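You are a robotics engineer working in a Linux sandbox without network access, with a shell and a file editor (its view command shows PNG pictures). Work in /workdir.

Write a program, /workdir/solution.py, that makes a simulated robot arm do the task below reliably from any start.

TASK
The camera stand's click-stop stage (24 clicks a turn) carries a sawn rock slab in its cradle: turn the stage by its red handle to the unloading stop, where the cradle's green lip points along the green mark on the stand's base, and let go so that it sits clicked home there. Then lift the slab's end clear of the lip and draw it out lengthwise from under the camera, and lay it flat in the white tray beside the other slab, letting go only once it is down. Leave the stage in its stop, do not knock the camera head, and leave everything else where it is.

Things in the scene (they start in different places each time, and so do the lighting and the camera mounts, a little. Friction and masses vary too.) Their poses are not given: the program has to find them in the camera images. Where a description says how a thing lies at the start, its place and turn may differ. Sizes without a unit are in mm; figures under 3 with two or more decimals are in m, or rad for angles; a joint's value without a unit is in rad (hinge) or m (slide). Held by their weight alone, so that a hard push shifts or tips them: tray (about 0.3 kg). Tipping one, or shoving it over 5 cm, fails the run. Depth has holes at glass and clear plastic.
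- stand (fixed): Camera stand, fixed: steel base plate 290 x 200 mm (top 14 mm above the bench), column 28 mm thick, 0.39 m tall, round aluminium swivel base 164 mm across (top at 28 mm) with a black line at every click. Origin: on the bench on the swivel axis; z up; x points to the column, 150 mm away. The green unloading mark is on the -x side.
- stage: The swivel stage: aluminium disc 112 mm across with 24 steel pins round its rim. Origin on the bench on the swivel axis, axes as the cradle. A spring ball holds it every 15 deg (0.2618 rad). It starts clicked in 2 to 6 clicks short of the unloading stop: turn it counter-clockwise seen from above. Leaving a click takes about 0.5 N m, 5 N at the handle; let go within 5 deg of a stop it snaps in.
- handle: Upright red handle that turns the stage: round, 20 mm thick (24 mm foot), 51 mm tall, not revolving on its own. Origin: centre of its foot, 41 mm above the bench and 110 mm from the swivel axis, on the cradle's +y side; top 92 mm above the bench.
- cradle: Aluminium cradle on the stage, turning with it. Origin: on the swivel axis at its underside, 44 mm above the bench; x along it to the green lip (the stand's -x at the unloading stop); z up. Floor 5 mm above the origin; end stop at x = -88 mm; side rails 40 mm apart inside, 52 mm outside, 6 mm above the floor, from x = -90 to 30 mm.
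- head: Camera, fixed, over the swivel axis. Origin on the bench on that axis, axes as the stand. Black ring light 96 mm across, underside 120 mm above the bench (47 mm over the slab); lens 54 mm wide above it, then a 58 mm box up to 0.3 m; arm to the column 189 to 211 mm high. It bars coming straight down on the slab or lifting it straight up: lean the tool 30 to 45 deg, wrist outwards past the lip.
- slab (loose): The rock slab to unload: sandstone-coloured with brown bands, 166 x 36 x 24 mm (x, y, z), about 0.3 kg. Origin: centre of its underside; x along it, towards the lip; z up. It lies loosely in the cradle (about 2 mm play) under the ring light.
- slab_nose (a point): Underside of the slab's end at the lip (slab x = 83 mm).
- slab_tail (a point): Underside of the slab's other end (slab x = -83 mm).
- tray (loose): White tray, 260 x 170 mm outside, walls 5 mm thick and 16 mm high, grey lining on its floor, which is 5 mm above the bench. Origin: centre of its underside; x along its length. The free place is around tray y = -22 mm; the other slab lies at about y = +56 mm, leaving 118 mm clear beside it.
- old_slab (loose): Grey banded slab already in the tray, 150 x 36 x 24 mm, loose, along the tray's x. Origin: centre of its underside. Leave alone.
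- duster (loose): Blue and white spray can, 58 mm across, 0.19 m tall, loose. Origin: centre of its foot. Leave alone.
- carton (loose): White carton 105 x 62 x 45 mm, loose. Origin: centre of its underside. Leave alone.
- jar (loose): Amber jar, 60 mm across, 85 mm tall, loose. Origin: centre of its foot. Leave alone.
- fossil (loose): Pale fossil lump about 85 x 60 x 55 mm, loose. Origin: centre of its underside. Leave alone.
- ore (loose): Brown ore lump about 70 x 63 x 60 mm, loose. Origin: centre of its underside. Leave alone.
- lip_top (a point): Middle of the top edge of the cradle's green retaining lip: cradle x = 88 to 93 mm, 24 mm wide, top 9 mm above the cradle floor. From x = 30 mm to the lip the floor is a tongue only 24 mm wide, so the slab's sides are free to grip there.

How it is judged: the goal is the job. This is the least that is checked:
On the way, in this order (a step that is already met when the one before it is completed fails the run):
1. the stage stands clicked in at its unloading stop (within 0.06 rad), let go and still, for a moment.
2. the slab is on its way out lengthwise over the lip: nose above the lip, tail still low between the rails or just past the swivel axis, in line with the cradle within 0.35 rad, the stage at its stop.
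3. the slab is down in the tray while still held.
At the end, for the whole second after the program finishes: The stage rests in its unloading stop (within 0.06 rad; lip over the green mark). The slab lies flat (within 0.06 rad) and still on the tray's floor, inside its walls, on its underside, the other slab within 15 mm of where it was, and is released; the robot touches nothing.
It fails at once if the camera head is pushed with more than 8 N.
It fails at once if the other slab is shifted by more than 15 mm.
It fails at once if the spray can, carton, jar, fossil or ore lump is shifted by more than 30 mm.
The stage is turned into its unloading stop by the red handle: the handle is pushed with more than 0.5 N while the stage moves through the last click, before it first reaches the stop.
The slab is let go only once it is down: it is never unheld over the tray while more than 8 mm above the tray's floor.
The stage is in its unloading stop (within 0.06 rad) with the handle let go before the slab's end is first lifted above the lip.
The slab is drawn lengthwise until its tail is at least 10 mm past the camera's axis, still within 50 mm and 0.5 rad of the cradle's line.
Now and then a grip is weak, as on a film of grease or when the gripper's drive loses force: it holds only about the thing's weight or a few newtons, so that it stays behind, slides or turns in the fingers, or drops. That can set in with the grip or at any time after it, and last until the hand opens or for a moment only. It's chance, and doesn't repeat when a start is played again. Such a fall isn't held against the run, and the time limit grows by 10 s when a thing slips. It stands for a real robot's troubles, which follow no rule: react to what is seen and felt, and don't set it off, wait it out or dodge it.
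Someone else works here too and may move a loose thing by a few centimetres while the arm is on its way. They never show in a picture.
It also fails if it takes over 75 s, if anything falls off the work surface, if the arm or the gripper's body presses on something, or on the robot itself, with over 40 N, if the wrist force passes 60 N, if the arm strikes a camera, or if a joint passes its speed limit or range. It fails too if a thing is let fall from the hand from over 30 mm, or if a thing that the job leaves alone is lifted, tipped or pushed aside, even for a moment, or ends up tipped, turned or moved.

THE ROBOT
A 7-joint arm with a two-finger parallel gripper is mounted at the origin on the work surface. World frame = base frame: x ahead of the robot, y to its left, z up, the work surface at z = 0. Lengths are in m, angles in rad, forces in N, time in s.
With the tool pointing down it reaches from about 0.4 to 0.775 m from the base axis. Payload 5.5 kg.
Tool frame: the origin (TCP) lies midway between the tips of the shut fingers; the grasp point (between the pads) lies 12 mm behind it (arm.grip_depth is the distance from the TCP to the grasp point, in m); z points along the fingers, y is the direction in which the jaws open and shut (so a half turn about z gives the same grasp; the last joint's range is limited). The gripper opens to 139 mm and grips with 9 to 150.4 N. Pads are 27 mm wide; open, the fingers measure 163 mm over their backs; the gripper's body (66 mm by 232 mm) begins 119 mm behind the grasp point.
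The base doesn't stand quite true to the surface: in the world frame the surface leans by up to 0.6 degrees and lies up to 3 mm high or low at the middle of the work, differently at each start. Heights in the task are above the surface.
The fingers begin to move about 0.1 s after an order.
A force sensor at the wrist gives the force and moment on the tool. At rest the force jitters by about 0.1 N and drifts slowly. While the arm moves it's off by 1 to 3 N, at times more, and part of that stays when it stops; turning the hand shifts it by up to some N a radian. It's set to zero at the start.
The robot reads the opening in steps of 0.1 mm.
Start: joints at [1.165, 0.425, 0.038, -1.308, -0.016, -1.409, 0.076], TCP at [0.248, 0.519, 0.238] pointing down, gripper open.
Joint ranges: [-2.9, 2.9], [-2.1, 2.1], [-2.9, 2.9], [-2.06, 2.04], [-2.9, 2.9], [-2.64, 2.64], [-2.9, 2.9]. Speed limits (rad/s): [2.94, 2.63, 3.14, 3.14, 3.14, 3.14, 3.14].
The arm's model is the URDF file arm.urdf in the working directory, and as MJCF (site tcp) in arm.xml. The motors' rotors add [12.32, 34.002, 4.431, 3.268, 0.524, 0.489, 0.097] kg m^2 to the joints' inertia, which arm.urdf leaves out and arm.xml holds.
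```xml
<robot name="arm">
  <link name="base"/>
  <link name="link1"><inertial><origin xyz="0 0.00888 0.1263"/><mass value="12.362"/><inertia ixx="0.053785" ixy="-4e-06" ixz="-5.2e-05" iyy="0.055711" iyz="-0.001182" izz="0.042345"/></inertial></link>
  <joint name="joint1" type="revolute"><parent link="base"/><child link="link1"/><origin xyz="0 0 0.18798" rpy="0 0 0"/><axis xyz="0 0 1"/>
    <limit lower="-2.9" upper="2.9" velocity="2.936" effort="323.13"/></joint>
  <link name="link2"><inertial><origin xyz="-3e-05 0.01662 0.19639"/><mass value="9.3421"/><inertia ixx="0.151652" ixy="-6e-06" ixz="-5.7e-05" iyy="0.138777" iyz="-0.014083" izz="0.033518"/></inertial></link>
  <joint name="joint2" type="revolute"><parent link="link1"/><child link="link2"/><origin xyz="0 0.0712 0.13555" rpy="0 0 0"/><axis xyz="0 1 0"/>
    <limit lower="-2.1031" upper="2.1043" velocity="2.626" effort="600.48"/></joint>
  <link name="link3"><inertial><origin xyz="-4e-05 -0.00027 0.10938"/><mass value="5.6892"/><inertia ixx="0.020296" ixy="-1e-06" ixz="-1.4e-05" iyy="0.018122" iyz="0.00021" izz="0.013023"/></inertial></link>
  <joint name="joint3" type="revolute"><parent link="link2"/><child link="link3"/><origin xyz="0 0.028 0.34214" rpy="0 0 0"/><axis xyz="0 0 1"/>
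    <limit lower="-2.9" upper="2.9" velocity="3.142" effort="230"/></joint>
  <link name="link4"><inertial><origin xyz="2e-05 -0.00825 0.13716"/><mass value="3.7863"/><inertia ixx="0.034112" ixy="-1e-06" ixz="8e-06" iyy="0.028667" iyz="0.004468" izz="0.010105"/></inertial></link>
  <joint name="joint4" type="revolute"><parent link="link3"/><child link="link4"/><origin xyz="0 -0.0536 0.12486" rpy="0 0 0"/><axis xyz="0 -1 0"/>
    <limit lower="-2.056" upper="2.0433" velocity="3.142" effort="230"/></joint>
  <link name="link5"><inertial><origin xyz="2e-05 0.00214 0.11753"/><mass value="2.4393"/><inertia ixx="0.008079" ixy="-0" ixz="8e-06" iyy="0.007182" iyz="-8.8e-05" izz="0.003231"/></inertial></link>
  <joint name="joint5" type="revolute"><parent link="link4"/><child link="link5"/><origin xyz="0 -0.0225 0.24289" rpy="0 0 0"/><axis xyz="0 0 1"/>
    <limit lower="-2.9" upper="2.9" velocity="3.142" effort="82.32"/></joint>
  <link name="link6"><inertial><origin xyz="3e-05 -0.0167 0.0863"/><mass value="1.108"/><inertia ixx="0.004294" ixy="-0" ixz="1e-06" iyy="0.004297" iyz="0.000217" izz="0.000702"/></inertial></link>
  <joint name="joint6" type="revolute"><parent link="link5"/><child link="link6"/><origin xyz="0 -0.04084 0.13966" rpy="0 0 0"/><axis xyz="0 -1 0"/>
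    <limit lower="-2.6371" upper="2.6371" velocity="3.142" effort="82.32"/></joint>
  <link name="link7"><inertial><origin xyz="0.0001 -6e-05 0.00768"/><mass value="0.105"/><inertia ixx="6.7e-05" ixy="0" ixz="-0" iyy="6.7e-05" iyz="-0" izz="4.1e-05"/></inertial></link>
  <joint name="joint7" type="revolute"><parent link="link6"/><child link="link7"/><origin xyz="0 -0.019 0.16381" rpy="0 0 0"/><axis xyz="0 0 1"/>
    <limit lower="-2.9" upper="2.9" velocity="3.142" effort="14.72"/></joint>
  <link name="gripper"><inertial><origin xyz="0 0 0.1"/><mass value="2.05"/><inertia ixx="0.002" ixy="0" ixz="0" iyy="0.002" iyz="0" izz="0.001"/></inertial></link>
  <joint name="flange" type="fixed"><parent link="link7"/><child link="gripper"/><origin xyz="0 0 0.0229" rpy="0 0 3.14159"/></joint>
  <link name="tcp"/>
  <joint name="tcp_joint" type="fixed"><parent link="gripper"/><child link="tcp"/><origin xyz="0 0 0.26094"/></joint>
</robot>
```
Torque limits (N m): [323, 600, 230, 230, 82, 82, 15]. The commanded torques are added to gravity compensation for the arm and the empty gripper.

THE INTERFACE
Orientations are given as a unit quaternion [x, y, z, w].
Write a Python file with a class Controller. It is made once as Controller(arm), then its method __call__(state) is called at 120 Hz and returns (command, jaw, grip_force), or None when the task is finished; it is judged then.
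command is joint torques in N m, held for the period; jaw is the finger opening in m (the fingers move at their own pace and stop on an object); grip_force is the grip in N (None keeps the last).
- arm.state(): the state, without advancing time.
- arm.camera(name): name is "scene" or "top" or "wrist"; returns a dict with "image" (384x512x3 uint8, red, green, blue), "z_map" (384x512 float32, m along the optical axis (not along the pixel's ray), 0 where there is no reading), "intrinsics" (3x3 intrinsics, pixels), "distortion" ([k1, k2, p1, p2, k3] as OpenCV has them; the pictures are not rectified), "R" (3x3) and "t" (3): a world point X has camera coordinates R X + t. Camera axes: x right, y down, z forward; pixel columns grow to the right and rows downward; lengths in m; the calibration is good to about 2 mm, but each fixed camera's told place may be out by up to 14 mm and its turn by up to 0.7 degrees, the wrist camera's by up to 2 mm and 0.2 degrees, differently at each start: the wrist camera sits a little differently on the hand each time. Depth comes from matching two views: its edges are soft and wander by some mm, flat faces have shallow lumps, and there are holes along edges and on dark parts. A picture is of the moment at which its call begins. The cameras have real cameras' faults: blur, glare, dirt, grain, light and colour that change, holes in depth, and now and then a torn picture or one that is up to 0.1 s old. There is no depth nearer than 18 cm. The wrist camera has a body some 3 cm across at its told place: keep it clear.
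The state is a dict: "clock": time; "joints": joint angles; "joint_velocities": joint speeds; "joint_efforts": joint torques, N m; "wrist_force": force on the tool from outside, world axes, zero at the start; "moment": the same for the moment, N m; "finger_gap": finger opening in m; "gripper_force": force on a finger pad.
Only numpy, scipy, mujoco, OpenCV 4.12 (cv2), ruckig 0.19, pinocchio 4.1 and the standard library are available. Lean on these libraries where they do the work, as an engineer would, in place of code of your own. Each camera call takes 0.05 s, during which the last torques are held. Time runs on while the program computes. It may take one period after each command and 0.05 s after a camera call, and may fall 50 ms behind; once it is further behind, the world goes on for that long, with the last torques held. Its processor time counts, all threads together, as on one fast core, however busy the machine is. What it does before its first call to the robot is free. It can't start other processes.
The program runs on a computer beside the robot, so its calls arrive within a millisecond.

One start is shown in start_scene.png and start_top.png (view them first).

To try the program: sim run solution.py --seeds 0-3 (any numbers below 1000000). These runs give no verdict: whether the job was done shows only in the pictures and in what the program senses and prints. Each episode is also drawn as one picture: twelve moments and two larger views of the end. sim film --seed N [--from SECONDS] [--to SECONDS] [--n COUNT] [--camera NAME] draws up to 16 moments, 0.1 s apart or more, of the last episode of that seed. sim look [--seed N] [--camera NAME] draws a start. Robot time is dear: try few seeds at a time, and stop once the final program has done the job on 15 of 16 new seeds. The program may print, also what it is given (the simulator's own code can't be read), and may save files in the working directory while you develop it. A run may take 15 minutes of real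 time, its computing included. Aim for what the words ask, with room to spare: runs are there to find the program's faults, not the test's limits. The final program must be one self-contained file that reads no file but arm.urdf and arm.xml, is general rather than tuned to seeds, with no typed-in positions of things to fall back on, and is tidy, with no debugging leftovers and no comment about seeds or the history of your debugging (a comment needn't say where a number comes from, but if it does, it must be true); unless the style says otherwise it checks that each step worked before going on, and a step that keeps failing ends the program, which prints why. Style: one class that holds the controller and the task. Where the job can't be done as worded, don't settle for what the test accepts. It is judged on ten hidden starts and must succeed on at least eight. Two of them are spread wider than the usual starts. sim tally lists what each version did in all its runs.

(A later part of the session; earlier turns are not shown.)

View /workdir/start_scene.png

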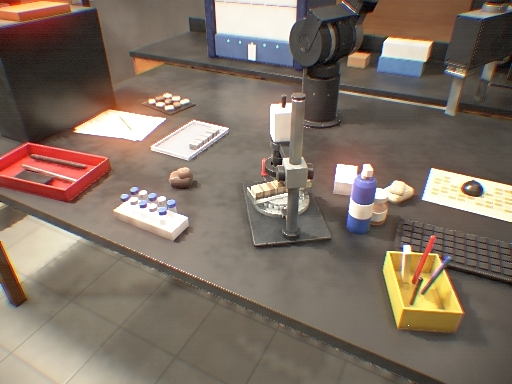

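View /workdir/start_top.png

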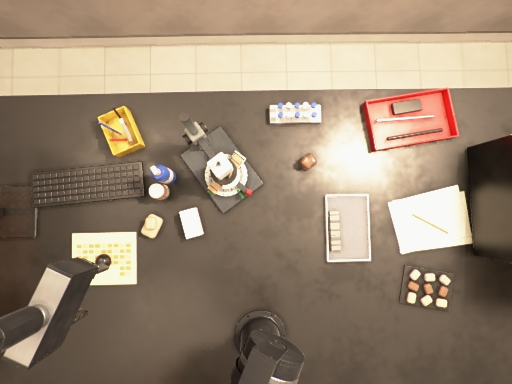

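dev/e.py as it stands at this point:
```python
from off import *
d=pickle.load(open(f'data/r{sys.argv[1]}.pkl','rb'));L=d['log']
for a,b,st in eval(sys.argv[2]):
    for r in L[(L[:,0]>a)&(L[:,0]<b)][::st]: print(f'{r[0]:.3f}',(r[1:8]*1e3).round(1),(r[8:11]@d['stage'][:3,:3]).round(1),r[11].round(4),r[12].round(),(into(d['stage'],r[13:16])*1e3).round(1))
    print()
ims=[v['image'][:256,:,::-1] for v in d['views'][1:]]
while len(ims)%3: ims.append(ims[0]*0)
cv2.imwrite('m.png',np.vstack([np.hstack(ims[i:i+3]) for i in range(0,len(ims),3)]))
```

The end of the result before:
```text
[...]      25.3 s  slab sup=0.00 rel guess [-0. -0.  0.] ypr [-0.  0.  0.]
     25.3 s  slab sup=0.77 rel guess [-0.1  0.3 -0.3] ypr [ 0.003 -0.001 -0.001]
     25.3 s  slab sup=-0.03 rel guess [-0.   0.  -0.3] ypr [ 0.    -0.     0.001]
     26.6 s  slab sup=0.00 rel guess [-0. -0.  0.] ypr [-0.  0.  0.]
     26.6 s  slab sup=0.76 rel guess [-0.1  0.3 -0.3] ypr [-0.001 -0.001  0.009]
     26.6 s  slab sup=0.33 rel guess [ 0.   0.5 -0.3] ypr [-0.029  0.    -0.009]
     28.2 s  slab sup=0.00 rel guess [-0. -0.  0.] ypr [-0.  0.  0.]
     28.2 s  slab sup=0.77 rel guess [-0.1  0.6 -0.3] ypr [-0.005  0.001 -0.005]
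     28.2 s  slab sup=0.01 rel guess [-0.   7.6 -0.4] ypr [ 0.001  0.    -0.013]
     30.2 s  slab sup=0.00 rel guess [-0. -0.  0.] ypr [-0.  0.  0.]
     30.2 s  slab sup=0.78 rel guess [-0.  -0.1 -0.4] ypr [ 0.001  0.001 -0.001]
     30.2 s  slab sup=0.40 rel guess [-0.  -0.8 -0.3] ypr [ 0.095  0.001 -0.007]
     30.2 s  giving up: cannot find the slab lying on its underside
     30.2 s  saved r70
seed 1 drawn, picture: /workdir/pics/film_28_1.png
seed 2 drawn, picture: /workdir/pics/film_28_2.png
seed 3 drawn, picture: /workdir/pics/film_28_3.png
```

```bash
cd /workdir; python dev/e.py 6860 "[(6.5,11,14)]"; python dev/e.py 2682 "[(16.4,17.2,3),(29.1,34.9,14),(39.8,40.5,4)]";python dev/e.py 70 "[]"; sim film --seed 2 --from 29 --to 35 --n 12 --camera scene
```

View /workdir/pics/film_28_3.png

```text
6.508 [ 0.2  0.1 -0.1 -0.2  0.6  0.2 -0.8] [-0.2  0.1  0.2] 0.056 0.0 [93.6 53.4 63.9]
6.625 [ 0.2  0.1 -0.1 -0.2  0.6  0.2 -0.8] [-0.3 -0.   0.1] 0.0512 0.0 [93.6 53.4 63.9]
6.742 [ 0.1  0.5 -0.   0.3  0.5 -1.  -0.8] [-3.4 11.8 -0.7] 0.0219 4.0 [93.3 53.9 64. ]
6.858 [-0.6  0.1  0.1  0.8  0.4 -3.1 -1.1] [1.4 3.7 2.5] 0.0189 12.0 [93.1 54.5 63.9]
6.975 [-0.4  0.1  0.   0.8  0.1 -3.1 -0.2] [-1.6  2.4 -1.1] 0.0187 25.0 [93.  54.7 63.9]
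7.092 [-0.2  0.2  0.   0.6 -0.1 -2.3  0.1] [-2.   2.8 -2.1] 0.0187 25.0 [93.  54.7 63.9]
7.208 [-0.  -0.2  0.  -0.6 -0.1 -0.   1.2] [-0.   4.1 -6.5] 0.0187 25.0 [93.  54.6 64. ]
7.325 [-0.2 -0.3  0.1 -0.8 -0.3  1.6 -0.2] [ 1.4  2.9 -0.4] 0.0187 25.0 [92.2 56.1 63.9]
7.442 [ 0.3 -0.3  0.1  0.5 -1.   5.9 -1.9] [ 4.3 -6.2 -2. ] 0.0187 25.0 [90.6 58.6 63.9]
7.558 [ 0.4  0.   0.   0.5 -0.9  2.4 -0.3] [ 3.6 -2.2 -5.5] 0.0187 25.0 [85.  66.9 64. ]
7.675 [ 0.2  0.1  0.   0.  -0.5 -0.6  2.7] [ 2.1  1.2 -3.1] 0.0187 25.0 [78.1 75.3 64. ]
7.792 [ 0.1 -0.1  0.1  0.4  1.1  2.4  1.4] [ 7.9 -5.5  0.6] 0.0187 25.0 [72.8 80.7 63.9]
7.908 [ 0.1  0.   0.   0.2  0.9  0.5 -0.5] [ 3.9 -1.7 -3.2] 0.0187 25.0 [65.  87.4 64. ]
8.025 [ 0.   0.   0.  -0.2  0.2 -1.6  2. ] [ 1.2  0.1 -3. ] 0.0187 25.0 [56.5 93.5 64. ]
8.142 [0.1 0.  0.1 0.2 2.4 1.5 0.6] [10.1 -0.1 -1.1] 0.0187 25.0 [50.1 97.2 64. ]
8.258 [ 0.   0.1  0.1 -0.1  1.7 -0.5 -0.8] [ 5.7  2.  -2. ] 0.0187 25.0 [ 40.8 101.8  64. ]
8.375 [-0.   0.1  0.1 -0.3  0.4 -2.4  1.7] [3.  4.4 1.3] 0.0187 25.0 [ 31.  105.3  64. ]
8.492 [0.  0.2 0.2 0.6 2.5 0.4 0.3] [10.1  5.1 -2.4] 0.0187 25.0 [ 23.9 107.3  64. ]
8.608 [-0.   0.1  0.1  0.   0.9 -0.9 -0.8] [ 4.1  6.  -2.2] 0.0187 25.0 [ 13.9 109.2  64. ]
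8.725 [-0.1  0.1  0.  -0.2 -0.8 -2.   1.8] [ 2.1  7.  -0.5] 0.0187 25.0 [  5.5 110.   64. ]
8.842 [-0.1  0.1  0.  -0.1 -1.4 -1.9  1.8] [ 0.3  6.5 -0.3] 0.0187 25.0 [  1.2 110.2  64. ]
8.958 [ 0.  -0.2 -0.  -0.8 -2.3 -1.2  1.4] [-3.   3.9 -1.6] 0.0187 25.0 [ -0.2 110.2  64.1]
9.075 [ 0.1 -0.3 -0.  -0.9 -2.5 -1.2  1.2] [-2.8  3.2 -1.3] 0.0187 25.0 [ -0.3 110.2  64. ]
9.192 [ 0.1 -0.3 -0.  -0.9 -2.3 -1.   1.2] [-2.5  3.4 -2.1] 0.0187 25.0 [ -0.2 110.2  64.1]
9.308 [ 0.1 -0.3 -0.  -0.7 -2.  -0.   0.7] [-0.9 -0.1 -0.2] 0.0219 0.0 [  0.2 109.9  64.1]
9.425 [ 0.1 -0.3 -0.  -0.3 -1.2  2.4 -0.9] [-0.7 -0.2 -0.1] 0.0485 0.0 [  1.4 109.1  64.1]
9.542 [ 0.1 -0.2 -0.  -0.2 -0.5  2.4 -0.9] [-0.6 -0.1 -0. ] 0.0553 0.0 [  1.6 109.3  64.1]
9.658 [ 0.  -0.1 -0.   0.3 -0.2  2.  -0.9] [-0.3 -0.2 -0.3] 0.056 0.0 [  1.7 109.4  64.2]
9.775 [-0.3  0.4 -0.   0.9  0.2  0.8 -0.6] [-0.2 -0.4 -0.3] 0.056 0.0 [  1.4 110.3  67.5]
9.892 [-0.2  0.3 -0.   0.6  0.3  0.1 -1.2] [-0.1  0.2 -0.7] 0.056 0.0 [  1.2 112.9  77.1]
10.008 [-0.1  0.1 -0.   0.3  0.3 -0.1 -0.9] [-0.9 -0.1  0. ] 0.056 0.0 [  1.2 116.4  91.4]
10.125 [-0.   0.  -0.   0.2  0.6 -0.1 -0.4] [-0.7  0.7  1.4] 0.056 0.0 [  1.3 119.7 105.7]
10.242 [-0.1 -0.  -0.   0.   1.   0.  -0.1] [-0.5  0.3  1.7] 0.056 0.0 [  1.4 121.8 114.8]
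10.358 [-0.2  0.  -0.  -0.   1.1  0.2  0.5] [-0.6  0.1  0.4] 0.056 0.0 [  1.4 122.4 117.6]
10.475 [-0.2 -0.1 -0.  -0.3  1.1  0.2  0.6] [-1.4  0.6 -0.5] 0.056 0.0 [  1.4 122.4 117.8]
10.592 [ 0.1 -0.2 -0.1 -0.5 -0.2  0.8 -0.3] [-3.1  0.5 -1.2] 0.0659 0.0 [  3.9 121.1 119.5]
10.708 [ 0.1 -0.1 -0.1 -0.4 -0.1  0.6  0.1] [-2.1  0.4  1. ] 0.0972 0.0 [ 13.6 117.8 125.8]
10.825 [ 0.  -0.  -0.  -0.4  0.2  0.5  0.6] [-3.2 -2.2  0.6] 0.1283 0.0 [ 32.2 111.5 137.6]
10.942 [-0.  -0.1  0.  -0.4  0.3  0.4  0.3] [-3.2 -0.2  2.6] 0.1344 0.0 [ 57.1 103.  153.4]

16.408 [-0.   0.1 -0.   0.2 -0.1 -0.3 -0.2] [ 0.4 -0.1 -1.7] 0.0356 80.0 [53.9  0.9 60.7]
16.433 [-0.   0.1 -0.   0.2 -0.1 -0.3 -0.2] [ 0.5 -0.  -1.2] 0.0356 80.0 [53.9  0.9 60.7]
16.458 [-0.   0.1 -0.   0.1 -0.1 -0.3 -0.2] [ 0.8 -0.4  0.3] 0.0356 80.0 [53.9  0.9 60.7]
16.483 [-0.   0.1 -0.   0.1 -0.1 -0.2 -0.2] [ 1.  -0.6  1.1] 0.0356 80.0 [53.9  0.9 60.7]
16.508 [-0.   0.1 -0.   0.1 -0.1 -0.2 -0.2] [ 0.6 -0.5  0.5] 0.0356 80.0 [53.9  0.9 60.7]
16.533 [-0.   0.1 -0.   0.  -0.1 -0.2 -0.2] [ 0.6 -0.6  0.4] 0.0356 80.0 [53.9  0.9 60.7]
16.558 [-0.   0.1 -0.   0.  -0.1 -0.2 -0.2] [ 0.6 -0.6  0.4] 0.0356 80.0 [53.9  0.9 60.7]
16.583 [-0.   0.  -0.   0.  -0.1 -0.2 -0.2] [ 0.7 -0.7  1. ] 0.0356 80.0 [53.9  1.  60.7]
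16.608 [-0.   0.  -0.   0.  -0.1 -0.2 -0.2] [ 0.6 -0.8  0.7] 0.0356 80.0 [53.9  1.  60.7]
16.633 [-0.   0.  -0.   0.  -0.1 -0.2 -0.2] [ 0.7 -0.9  1.1] 0.0356 80.0 [53.9  1.  60.7]
16.658 [-0.   0.  -0.  -0.  -0.1 -0.2 -0.2] [ 0.6 -0.8  1.4] 0.0356 80.0 [53.9  1.  60.7]
16.683 [-0.   0.  -0.  -0.  -0.1 -0.2 -0.2] [ 0.9 -0.8  1.4] 0.0356 80.0 [53.9  1.  60.7]
16.808 [-0.   0.  -0.  -0.  -0.1 -0.2 -0.2] [ 0.7 -0.7  1.5] 0.0356 80.0 [53.9  1.  60.7]
16.833 [-0.   0.  -0.   0.  -0.1 -0.2 -0.1] [ 0.7 -0.8  1.5] 0.0356 80.0 [53.9  1.  60.7]
16.858 [ 0.  -0.  -0.   0.  -0.2 -0.2 -0. ] [ 1.2 -0.9  1.1] 0.0356 80.0 [53.9  1.  60.7]
16.883 [ 0.1 -0.2 -0.  -0.  -0.3 -0.1  0.4] [ 0.8  0.7 -1. ] 0.0358 36.0 [53.8  1.  60.7]
16.908 [ 0.1 -0.3 -0.  -0.2 -0.3  0.3  0.9] [ 0.6  0.9 -1.5] 0.0358 25.0 [53.8  0.9 60.7]
16.933 [-0.  -0.4 -0.  -0.4 -0.1  0.6  1. ] [ 0.6  0.2 -1.9] 0.0359 23.0 [53.7  0.7 60.9]
16.958 [-0.2 -0.3 -0.1 -0.6  0.2  0.7  0.9] [-2.7 -0.8  0.9] 0.0359 22.0 [53.6  0.7 61. ]
16.983 [ 0.  -0.   0.   0.1  0.1  0.  -0. ] [ 2.6 -0.8 -1.2] 0.0359 21.0 [53.7  0.7 60.9]
17.008 [-0.  0.  0. -0.  0.  0.  0.] [-0.8  0.6 -1.8] 0.0359 21.0 [53.6  0.7 61. ]
17.033 [-0.  0.  0. -0.  0.  0.  0.] [ 0.2  0.3 -1.7] 0.0359 21.0 [53.6  0.7 61. ]
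17.058 [-0.  0.  0. -0.  0.  0.  0.] [ 0.2  0.1 -1.5] 0.0359 21.0 [53.6  0.7 61. ]
17.083 [-0.  0.  0. -0.  0.  0.  0.] [ 0.2 -0.1 -1.5] 0.0359 21.0 [53.6  0.7 61. ]
17.108 [-0.  0.  0. -0.  0.  0.  0.] [ 0.3  0.  -1.6] 0.0359 21.0 [53.6  0.7 61. ]
17.183 [-0.  0.  0. -0.  0.  0.  0.] [ 0.3 -0.  -1.6] 0.0359 21.0 [53.6  0.7 61. ]

29.108 [-0.  -0.1 -0.  -0.   0.1 -0.2 -0. ] [-0.2  1.2 -4.2] 0.0356 80.0 [261.1  71.6 100.1]
29.225 [-0.   0.   0.   0.1  0.1 -0.1  0. ] [ 1.   1.5 -1.7] 0.0356 80.0 [277.   91.5  98.1]
29.342 [-0.   0.   0.  -0.  -0.3  0.1  0.1] [-1.2  0.7 -2.4] 0.0359 80.0 [292.8 111.5  96.2]
29.558 [ 0.1 -0.  -0.2 -0.2 -1.5  0.8  0.1] [ 1.   1.3 -0.9] 0.0359 80.0 [320.5 147.1  92.9]
29.675 [ 0.1  0.   0.1 -0.   0.3  0.2  0. ] [ 1.9  1.1 -1.2] 0.0359 80.0 [327.  153.9  91.9]
29.792 [-0.  0. -0. -0. -0.  0.  0.] [-0.   0.4 -1. ] 0.0359 80.0 [327.  153.9  91.9]
30.008 [-0.  0. -0. -0. -0.  0. -0.] [-0.1 -0.1 -1.1] 0.0359 80.0 [327.  153.9  91.9]
30.125 [-0.   0.1  0.3 -0.4  0.5  0.6 -0.4] [ 0.9  0.1 -0.3] 0.0359 80.0 [327.1 153.8  91.7]
30.242 [ 0.2 -0.1  0.1 -0.2  0.4  0.5  0.2] [ 0.6 -0.5 -0.1] 0.0359 80.0 [327.1 153.7  89.9]
30.358 [ 0.1 -0.1 -0.   0.   0.1  0.1  0.1] [ 1.1 -0.   0.2] 0.0359 80.0 [327.1 153.8  86.8]
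30.475 [ 0. -0. -0.  0.  0.  0.  0.] [1.4 0.1 0. ] 0.0359 80.0 [327.1 153.9  82.9]
30.592 [ 0.  0.  0.  0.  0. -0. -0.] [ 0.5  0.1 -0.8] 0.0359 80.0 [327.1 153.9  78.8]
30.708 [ 0. -0. -0.  0. -0. -0. -0.] [ 1.5 -0.4 -0.3] 0.0359 80.0 [327.1 154.   74.7]
30.825 [-0. -0. -0.  0. -0. -0. -0.] [ 1.3 -0.  -0.1] 0.0359 80.0 [327.1 154.   70.6]
30.942 [ 0.  0.  0. -0. -0. -0. -0.] [ 1.4  0.1 -0.1] 0.0359 80.0 [327.2 154.   66.5]
31.058 [-0. -0.  0.  0. -0. -0. -0.] [ 0.7 -0.1 -0.8] 0.0359 80.0 [327.2 154.   62.5]
31.175 [ 0. -0. -0.  0. -0. -0. -0.] [ 1.3  0.1 -0.7] 0.0359 80.0 [327.2 154.   58.4]
31.292 [ 0.  0. -0. -0. -0. -0. -0.] [ 1.   0.2 -0.6] 0.0359 80.0 [327.2 154.1  54.3]
31.408 [ 0. -0. -0.  0.  0. -0.  0.] [ 1.3  0.1 -0.1] 0.0359 80.0 [327.3 154.1  50.2]
31.525 [-0.  0.  0.  0.  0. -0. -0.] [ 0.7 -0.3 -0.7] 0.0359 80.0 [327.3 154.1  46.1]
31.642 [-0.  0. -0.  0.  0. -0. -0.] [ 0.7  0.3 -0.2] 0.0359 80.0 [327.3 154.1  42. ]
31.758 [-0. -0. -0.  0. -0. -0. -0.] [ 0.9  0.4 -1. ] 0.0359 80.0 [327.3 154.1  38. ]
31.875 [ 0.  0. -0. -0.  0. -0.  0.] [ 1.2 -0.2 -1.3] 0.0359 80.0 [327.3 154.2  33.9]
31.992 [ 0. -0. -0.  0. -0. -0. -0.] [ 0.6 -0.1 -1.2] 0.0359 80.0 [327.4 154.2  29.8]
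32.108 [ 0. -0.  0. -0. -0. -0. -0.] [ 1.2  0.2 -1.3] 0.0359 80.0 [327.4 154.2  25.7]
32.225 [-0.  0.  0. -0.  0. -0. -0.] [ 0.7 -0.3 -0.8] 0.0359 80.0 [327.4 154.2  21.6]
32.342 [-0.  0.  0. -0.  0. -0. -0.] [-0.3 -0.6 -0.3] 0.0359 80.0 [327.4 154.3  17.6]
32.458 [ 0.   0.   0.1 -0.1 -0.1  0.1 -0.1] [3.5 0.6 9.7] 0.036 80.0 [327.5 154.4  13.6]
32.575 [ 0.  0. -0. -0. -0.  0. -0.] [ 3.9 -2.4 15.9] 0.036 80.0 [327.3 154.6  12.5]
32.692 [ 0. -0. -0. -0.  0.  0.  0.] [ 4.  -2.4 15.7] 0.036 80.0 [327.3 154.6  12.5]
32.808 [-0.  0. -0. -0.  0.  0. -0.] [ 4.  -2.4 15.7] 0.036 80.0 [327.3 154.5  12.5]
32.925 [-0.1  0.3  0.  -0.1  0.4  0.2 -0.6] [ 5.  -2.  17.8] 0.036 80.0 [327.3 154.6  12.3]
33.042 [-0.   0.   0.  -0.5  0.2  0.7 -0. ] [ 4.3 -2.7 17.6] 0.036 80.0 [327.1 154.7  11.2]
33.158 [ 0.1 -0.   0.  -0.7 -0.2  1.3  0.1] [ 5.4 -0.5 17.2] 0.036 80.0 [326.9 154.7   9.8]
33.275 [ 0.   0.   0.  -0.5 -0.6  1.5  0. ] [ 4.9  0.  17.1] 0.0361 80.0 [326.7 154.7   8.7]
33.392 [-0.1  0.2  0.  -0.6 -0.3  1.4 -0.4] [ 4.2  1.  17.1] 0.0361 80.0 [326.7 154.7   8.4]
33.508 [-0.1  0.2  0.  -0.5 -0.4  1.3 -0.4] [ 3.3  1.7 19.7] 0.0361 80.0 [326.8 154.7   8.4]
33.625 [-0.1  0.2 -0.  -0.3 -0.5  1.1 -0.4] [ 2.2  2.5 17.6] 0.0361 80.0 [326.8 154.7   8.4]
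33.742 [-0.1  0.1 -0.  -0.3 -0.6  1.  -0.4] [ 2.2  2.7 19.6] 0.0361 10.0 [326.8 154.7   8.3]
33.858 [-0.  -0.1 -0.   0.6 -1.5 -3.4 -0.4] [ 3.2 10.3 10.8] 0.0496 5.0 [328.2 155.4   7.6]
33.975 [ 0.1 -0.1  0.   0.3 -2.7 -4.7 -0.4] [ 4.2 12.1 12. ] 0.0516 6.0 [328.5 156.3   7.6]
34.092 [ 0.  -0.5 -0.   0.5 -1.4 -3.4  1.2] [-0.9  0.1 -0. ] 0.0519 0.0 [328.6 155.2   8.2]
34.208 [ 0.1 -0.3  0.1  1.2  2.9  0.6  2.6] [-0.7 -0.2 -0.9] 0.052 0.0 [330.6 151.7  13.6]
34.325 [ 0.  -0.1 -0.1  0.9  1.6  0.5  1.5] [0.1 0.2 0.8] 0.052 0.0 [335.4 150.3  25. ]
34.442 [ 0.  -0.  -0.1  0.3  0.6  0.2  0.6] [ 0.9 -0.4  0.6] 0.052 0.0 [341.8 148.7  39. ]
34.558 [ 0.  -0.  -0.   0.1  0.2  0.1  0.2] [ 0.7 -1.9  0.8] 0.052 0.0 [347.1 146.9  50.5]
34.675 [-0.  -0.   0.1  0.1  0.1  0.1 -0. ] [0.4 0.  0.6] 0.052 0.0 [349.8 146.   56.3]
34.792 [-0.1 -0.1  0.2  0.3 -0.1 -0.2  0.1] [ 0.2  0.2 -0.1] 0.052 0.0 [350.3 145.8  57.2]

39.808 [-0.1  0.1 -0.  -0.2  0.4  0.3 -2.1] [ 0.2 -0.   0.4] 0.06 0.0 [277.8 170.2   5.1]
39.842 [-0.1  0.1 -0.  -0.2  0.4  0.3 -1.8] [0.3 0.1 0.1] 0.06 0.0 [277.8 170.2   5.1]
39.875 [-0.1  0.1 -0.  -0.2  0.4  0.3 -1.5] [0.  0.1 0.1] 0.0596 0.0 [277.8 170.2   5.1]
39.908 [-0.   0.1 -0.  -0.2  0.4  0.3 -1.1] [0.5 0.  0.1] 0.0552 0.0 [277.9 170.3   5.1]
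39.942 [-0.   0.1 -0.  -0.2  0.4  0.3 -0.8] [ 0.2 -0.2  0.2] 0.0481 0.0 [277.9 170.3   5.1]
39.975 [ 0.   0.1 -0.  -0.2  0.4  0.3 -0.6] [0.2 0.  0.1] 0.0398 0.0 [277.9 170.3   5.1]
40.008 [-0.1  0.1 -0.  -0.1  0.4  0.1 -0.5] [ 1.  -1.4  2. ] 0.0359 12.0 [277.9 170.3   5.1]
40.042 [-0.   0.  -0.  -0.1  0.3  0.  -0.4] [-0.5  0.   2.2] 0.0359 12.0 [277.9 170.3   5.1]
40.075 [-0.  -0.  -0.  -0.1  0.3 -0.1 -0.3] [-0.8  0.   2.5] 0.0359 12.0 [277.9 170.3   5.1]
40.108 [-0.  -0.1 -0.  -0.1  0.3 -0.1 -0.3] [-0.9  0.1  2.5] 0.0359 12.0 [277.9 170.3   5.1]
40.142 [-0.  -0.1 -0.  -0.1  0.3 -0.2 -0.3] [-0.3  0.9  1.9] 0.0357 80.0 [277.9 170.3   5.1]
40.175 [-0.  -0.1 -0.  -0.   0.2 -0.2 -0.2] [-0.5  0.5  2.3] 0.0358 45.0 [277.9 170.3   5.1]
40.208 [ 0.  -0.2 -0.  -0.   0.2 -0.2 -0. ] [-0.4  0.1  1.7] 0.0359 20.0 [277.9 170.3   5.1]
40.242 [-0.  -0.2 -0.  -0.   0.2 -0.2  0.2] [-0.4 -0.2  1.5] 0.0359 16.0 [277.9 170.3   5.1]
40.275 [-0.  -0.2 -0.  -0.   0.2 -0.2  0.2] [-0.3 -0.2  1.4] 0.0359 15.0 [277.9 170.3   5.1]
40.308 [-0.  -0.2 -0.  -0.   0.2 -0.2  0.2] [-0.4 -0.   1.4] 0.0359 15.0 [277.9 170.3   5.1]
40.342 [ 0.  -0.2 -0.  -0.   0.2 -0.2  0.2] [-0.4 -0.1  1.4] 0.0359 15.0 [277.9 170.3   5.1]
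40.375 [ 0.  -0.2 -0.  -0.   0.2 -0.2  0.2] [-0.5 -0.1  1.5] 0.0359 15.0 [277.9 170.3   5.1]
40.408 [ 0.  -0.2 -0.  -0.   0.2 -0.2  0.2] [-0.3 -0.1  1.5] 0.0359 15.0 [277.9 170.3   5.1]
40.442 [ 0.  -0.2 -0.  -0.   0.2 -0.2  0.2] [-0.3 -0.1  1.5] 0.0359 15.0 [277.9 170.3   5.1]
40.475 [ 0.  -0.2 -0.  -0.   0.2 -0.2  0.2] [0.5 0.  0.2] 0.0392 0.0 [277.9 170.3   5.1]

picture: /workdir/pics/part_0_2.png
```

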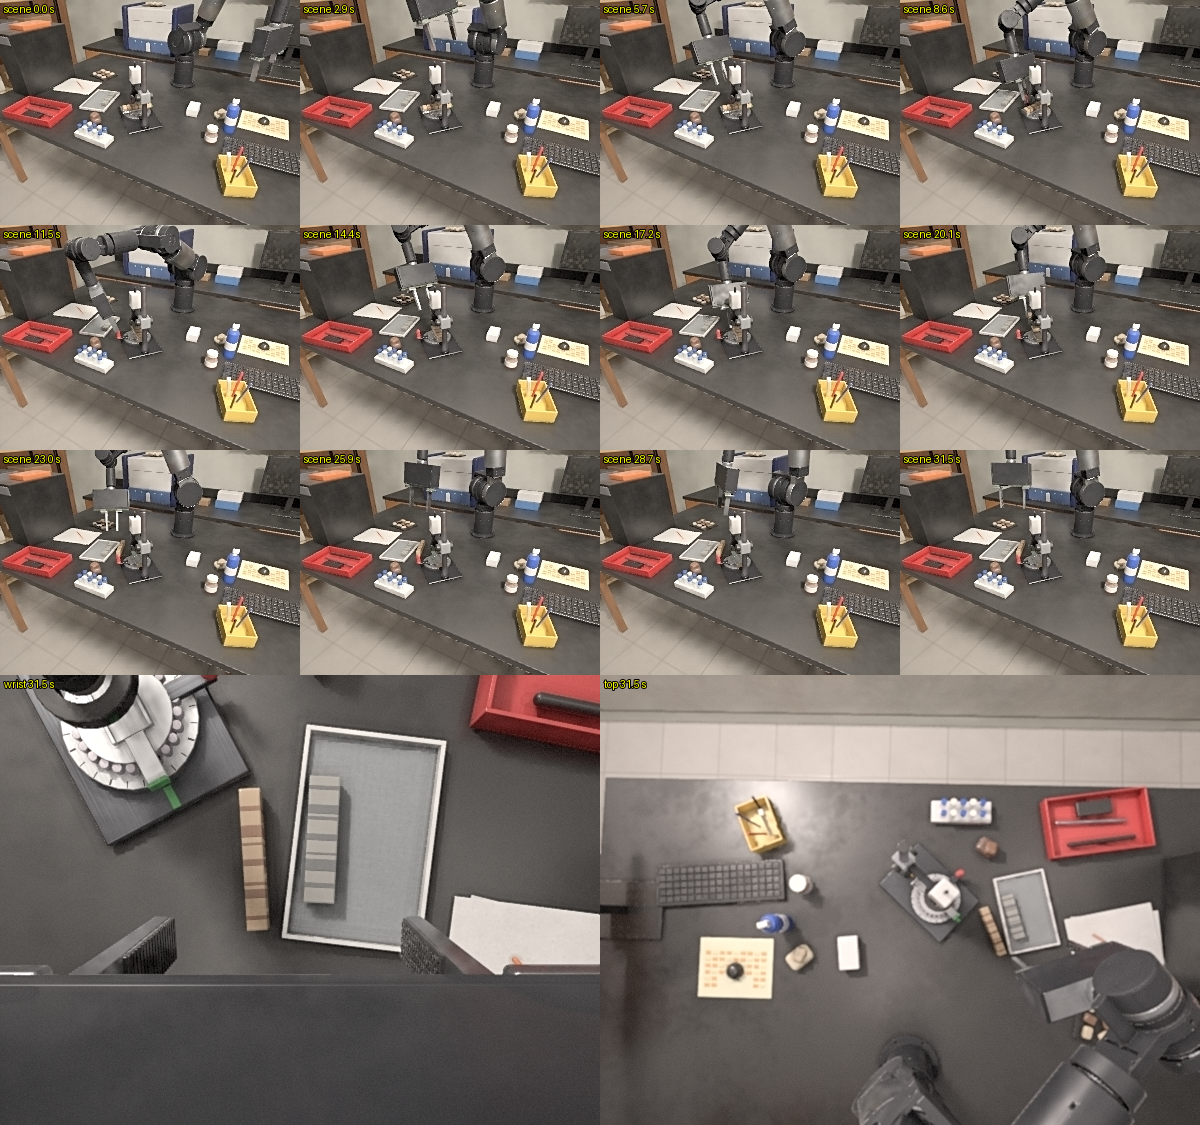

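```bash
cd /workdir; python dev/e.py 6860 "[(15,17.2,10),(23.8,26.5,14),(31.8,32.8,10)]"
```

View /workdir/m.png

```text
15.008 [ 0.1  0.1 -0.  -0.2  0.3  0.4 -0.4] [ 0.2  0.2 -0. ] 0.0579 0.0 [52.9 -0.3 61. ]
15.092 [ 0.1  0.1 -0.  -0.1  0.3  0.3 -0.4] [1.5 1.  0.7] 0.0398 0.0 [53.  -0.3 61. ]
15.175 [ 0.1  0.2 -0.   0.1  0.2 -0.1 -0.3] [-0.2  2.3  1.6] 0.0361 12.0 [53.  -0.1 61. ]
15.258 [ 0.1  0.  -0.   0.4 -0.2 -0.6  0.2] [0.9 2.4 4.6] 0.0356 80.0 [53. -0. 61.]
15.342 [-0.   0.   0.   0.9 -0.6 -1.7  0.6] [ 0.9  4.5 -0.4] 0.0358 31.0 [53.   0.3 61. ]
15.425 [-0.2  0.2  0.   1.  -0.8 -1.9  0.6] [ 0.7  3.  -1.4] 0.0359 22.0 [53.   0.4 61. ]
15.508 [-0.3  0.1 -0.   0.8 -0.8 -1.9  0.6] [ 0.5  1.2 -1.2] 0.0359 22.0 [52.9  0.5 61. ]
15.592 [-0.3 -0.  -0.   0.7 -0.8 -1.9  0.6] [ 0.6  0.3 -1.5] 0.0359 22.0 [52.9  0.5 61. ]
15.675 [-0.3 -0.  -0.   0.6 -0.8 -1.7  0.6] [ 0.5  0.3 -2.2] 0.0359 22.0 [52.8  0.5 61.1]
15.758 [-0.3 -0.  -0.   0.2 -0.8 -0.9  0.6] [-0.  -0.1 -0.3] 0.0452 0.0 [52.7  0.4 61.2]
15.842 [-0.3 -0.  -0.   0.  -0.8 -0.3  0.6] [ 0.4  0.  -0.1] 0.0508 0.0 [52.6  0.2 61.3]
15.925 [-0.2 -0.  -0.  -0.  -0.8 -0.1  0.6] [ 0.2 -0.  -0.1] 0.0518 0.0 [52.6  0.2 61.3]
16.008 [-0.  -0.3 -0.  -0.1 -0.   1.   0.8] [ 0.1  0.3 -0.7] 0.0519 0.0 [53.1 -0.2 61.5]
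16.092 [ 0.2 -0.3 -0.  -0.3  1.   2.1  0.1] [ 0.5 -0.4 -1.6] 0.052 0.0 [54.7 -0.5 63.7]
16.175 [ 0.2 -0.2 -0.  -0.7  0.9  1.7 -0.2] [-0.8 -1.4 -0.7] 0.052 0.0 [57.7 -0.1 69. ]
16.258 [ 0.1 -0.1 -0.  -0.8  0.6  1.1 -0.1] [-1.   0.1 -0.4] 0.052 0.0 [62.5  0.2 76.9]
16.342 [ 0.1 -0.  -0.  -0.3  0.2  0.4 -0. ] [ 0.4 -0.7  0.1] 0.052 0.0 [68.3  0.2 86.1]
16.425 [ 0.  -0.  -0.  -0.   0.1  0.2 -0. ] [0.3 0.3 0.5] 0.052 0.0 [74.   0.2 95. ]
16.508 [ 0.  -0.  -0.  -0.   0.1  0.1 -0. ] [ 1.5 -0.4 -0.1] 0.052 0.0 [ 78.4   0.2 102.1]
16.592 [ 0.  -0.  -0.   0.   0.   0.1 -0.1] [ 0.6 -0.3  0.7] 0.052 0.0 [ 81.    0.2 106.3]
16.675 [-0.  -0.  -0.   0.2 -0.  -0.   0.1] [ 0.5 -0.2  0.2] 0.052 0.0 [ 81.9   0.1 107.7]
16.758 [-0.1 -0.1 -0.   0.3 -0.2 -0.2  0.2] [0.1 0.1 0. ] 0.052 0.0 [ 82.    0.1 107.8]
16.842 [-0.1  0.2 -0.   0.1 -0.2 -0.1 -0.8] [-0.9 -0.6 -1.5] 0.052 0.0 [ 82.3   0.6 108.6]
16.925 [ 0.   0.2 -0.1 -0.1  0.2  0.  -1.3] [-1.6 -0.6 -0.9] 0.0638 0.0 [ 84.8   3.1 112.4]
17.008 [ 0.1  0.1 -0.1 -0.   0.1 -0.2 -1. ] [-0.9 -1.1 -1.1] 0.0861 0.0 [ 90.6   8.7 121.1]
17.092 [ 0.   0.1 -0.1  0.2 -0.  -0.7 -0.9] [-1.  -1.7 -2. ] 0.1101 0.0 [ 99.7  17.6 135. ]
17.175 [ 0.   0.  -0.   0.2 -0.1 -0.7 -0.6] [-2.  -0.3 -1.5] 0.1297 0.0 [111.8  29.2 153.4]

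23.808 [-0.1 -0.1 -0.1 -0.2 -0.2 -0.3 -0.7] [-0.1  0.3 -2.5] 0.0361 80.0 [118.9  -1.1  83.8]
23.925 [-0.1 -0.  -0.1 -0.1 -0.2 -0.3 -0.7] [-0.1  0.2 -2.6] 0.0361 80.0 [119.   -1.1  83.9]
24.142 [-0.1  0.1 -0.1 -0.  -0.1 -0.2 -0.6] [-0.3  0.3 -2.5] 0.0361 80.0 [119.   -1.2  83.8]
24.258 [-0.   0.4 -0.1  0.1  0.7  0.4  0.4] [-0.4  1.8 -1.5] 0.0361 80.0 [119.3  -1.4  83.2]
24.375 [ 0.   0.2 -0.1  0.3  1.1 -0.1  0.6] [ 0.8  1.8 -1.2] 0.0361 80.0 [119.5  -1.2  81. ]
24.492 [ 0.1  0.1 -0.1  0.1  0.5 -0.4  0. ] [ 0.3  2.7 -1.1] 0.0361 80.0 [119.3  -1.   77.6]
24.608 [ 0.1  0.   0.  -0.   0.1 -0.6 -0.3] [ 0.7  2.7 -0.7] 0.0361 80.0 [119.1  -0.8  73.6]
24.725 [ 0.   0.1  0.1 -0.6 -0.8 -0.2  0.1] [1.  2.2 6.1] 0.0361 80.0 [118.7  -0.6  70.7]
24.842 [ 0. -0. -0.  0. -0.  0.  0.] [0.6 1.9 6.3] 0.0361 80.0 [118.7  -0.6  70.8]
24.958 [ 0. -0.  0.  0. -0.  0.  0.] [0.4 1.9 6.2] 0.0361 80.0 [118.7  -0.6  70.8]
25.075 [-0.   0.2  0.  -0.1  0.2  0.3 -0.2] [0.9 2.  7. ] 0.0361 80.0 [118.7  -0.6  70.7]
25.192 [-0.1  0.1  0.1 -0.5 -0.2  0.6  0.3] [1.9 1.9 8.3] 0.036 80.0 [118.5  -0.6  70. ]
25.308 [-0.  -0.   0.1 -0.  -0.2  0.9  1.7] [2.7 0.6 8.3] 0.0359 80.0 [118.6  -1.   67.9]
25.425 [ 0.  -0.   0.1  0.2  0.2  1.   1.1] [ 3.7 -0.6  8.6] 0.0359 80.0 [118.8  -1.1  65. ]
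25.542 [0.  0.  0.1 0.2 0.6 0.8 0.5] [ 4.7 -0.3  7.7] 0.0359 80.0 [118.9  -1.   62.1]
25.658 [ 0.  -0.   0.1  0.2  0.8  0.6  0.3] [ 5.8 -0.7  8. ] 0.0359 80.0 [119.   -0.9  59.2]
25.775 [ 0. -0. -0. -0. -0.  0.  0.] [ 5.  -0.8  7.2] 0.0359 80.0 [119.   -0.8  57.9]
25.892 [-0.  0. -0. -0. -0.  0.  0.] [ 5.  -0.9  7.2] 0.0359 80.0 [119.   -0.8  57.9]
26.008 [-0.  0.  0. -0. -0.  0.  0.] [ 5.  -0.9  7.2] 0.0359 10.0 [119.   -0.8  57.9]
26.125 [-0. -0. -0. -0. -0. -0. -0.] [0.5 1.  0.3] 0.0423 0.0 [118.9  -0.8  57.9]
26.242 [-0.  -0.  -0.1  0.  -0.1 -0.  -0. ] [-0.2  0.  -0. ] 0.0512 0.0 [118.9  -0.8  57.9]
26.358 [-0.1 -0.2 -0.1  0.  -0.2 -0.2  0.1] [-0.2 -0.1 -0.5] 0.0519 0.0 [118.9  -0.8  57.9]
26.475 [ 0.1 -0.1 -0.1  0.6 -1.5 -1.2  0.9] [-0.9 -0.5 -1.8] 0.052 0.0 [120.   -0.7  60.6]

31.850 [-0.   0.2  0.  -0.1  0.2  0.2 -0.5] [1.2 0.5 6.1] 0.0356 80.0 [60.2 -1.1 69.2]
31.983 [ 0.1  0.2  0.1 -0.  -0.3  0.1  0.1] [2.1 1.5 6.2] 0.0356 80.0 [60.1 -1.2 69.2]
32.067 [-0.1 -0.3  0.   0.3 -1.2  0.   1.9] [ 0.2  0.6 -2.1] 0.0356 80.0 [59.9 -1.5 69.3]
32.150 [-0.2 -0.3  0.   0.7 -0.7 -0.6  1.6] [ 0.5  0.1 -2.8] 0.0356 80.0 [59.9 -1.5 70.1]
32.233 [-0.2 -0.2  0.   0.6 -0.1 -0.7  1.4] [ 1.  -0.3 -3.8] 0.0356 80.0 [59.7 -1.4 71.9]
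32.317 [-0.1 -0.1  0.   0.5  0.2 -0.4  1.1] [ 0.3 -0.2 -3.9] 0.0356 80.0 [59.4 -1.3 74.2]
32.400 [-0.  -0.1  0.   0.3  0.1 -0.2  0.6] [-0.3  0.1 -4.1] 0.0356 80.0 [58.9 -1.3 76.4]
32.483 [-0.  -0.   0.   0.1  0.1 -0.1  0.2] [-0.1 -0.4 -3.2] 0.0356 80.0 [58.6 -1.2 78. ]
32.567 [ 0.  -0.1  0.   0.1  0.1 -0.  -0.2] [-0.   0.1 -3.2] 0.0356 80.0 [58.4 -1.2 78.8]
32.650 [ 0.  -0.2  0.   0.1  0.1 -0.2 -0.4] [ 0.3  0.1 -3.7] 0.0356 80.0 [58.4 -1.1 78.9]
32.733 [ 0.1 -0.2  0.   0.1  0.  -0.3 -0.3] [ 0.4  0.1 -3.8] 0.0356 80.0 [58.4 -1.1 78.9]
```

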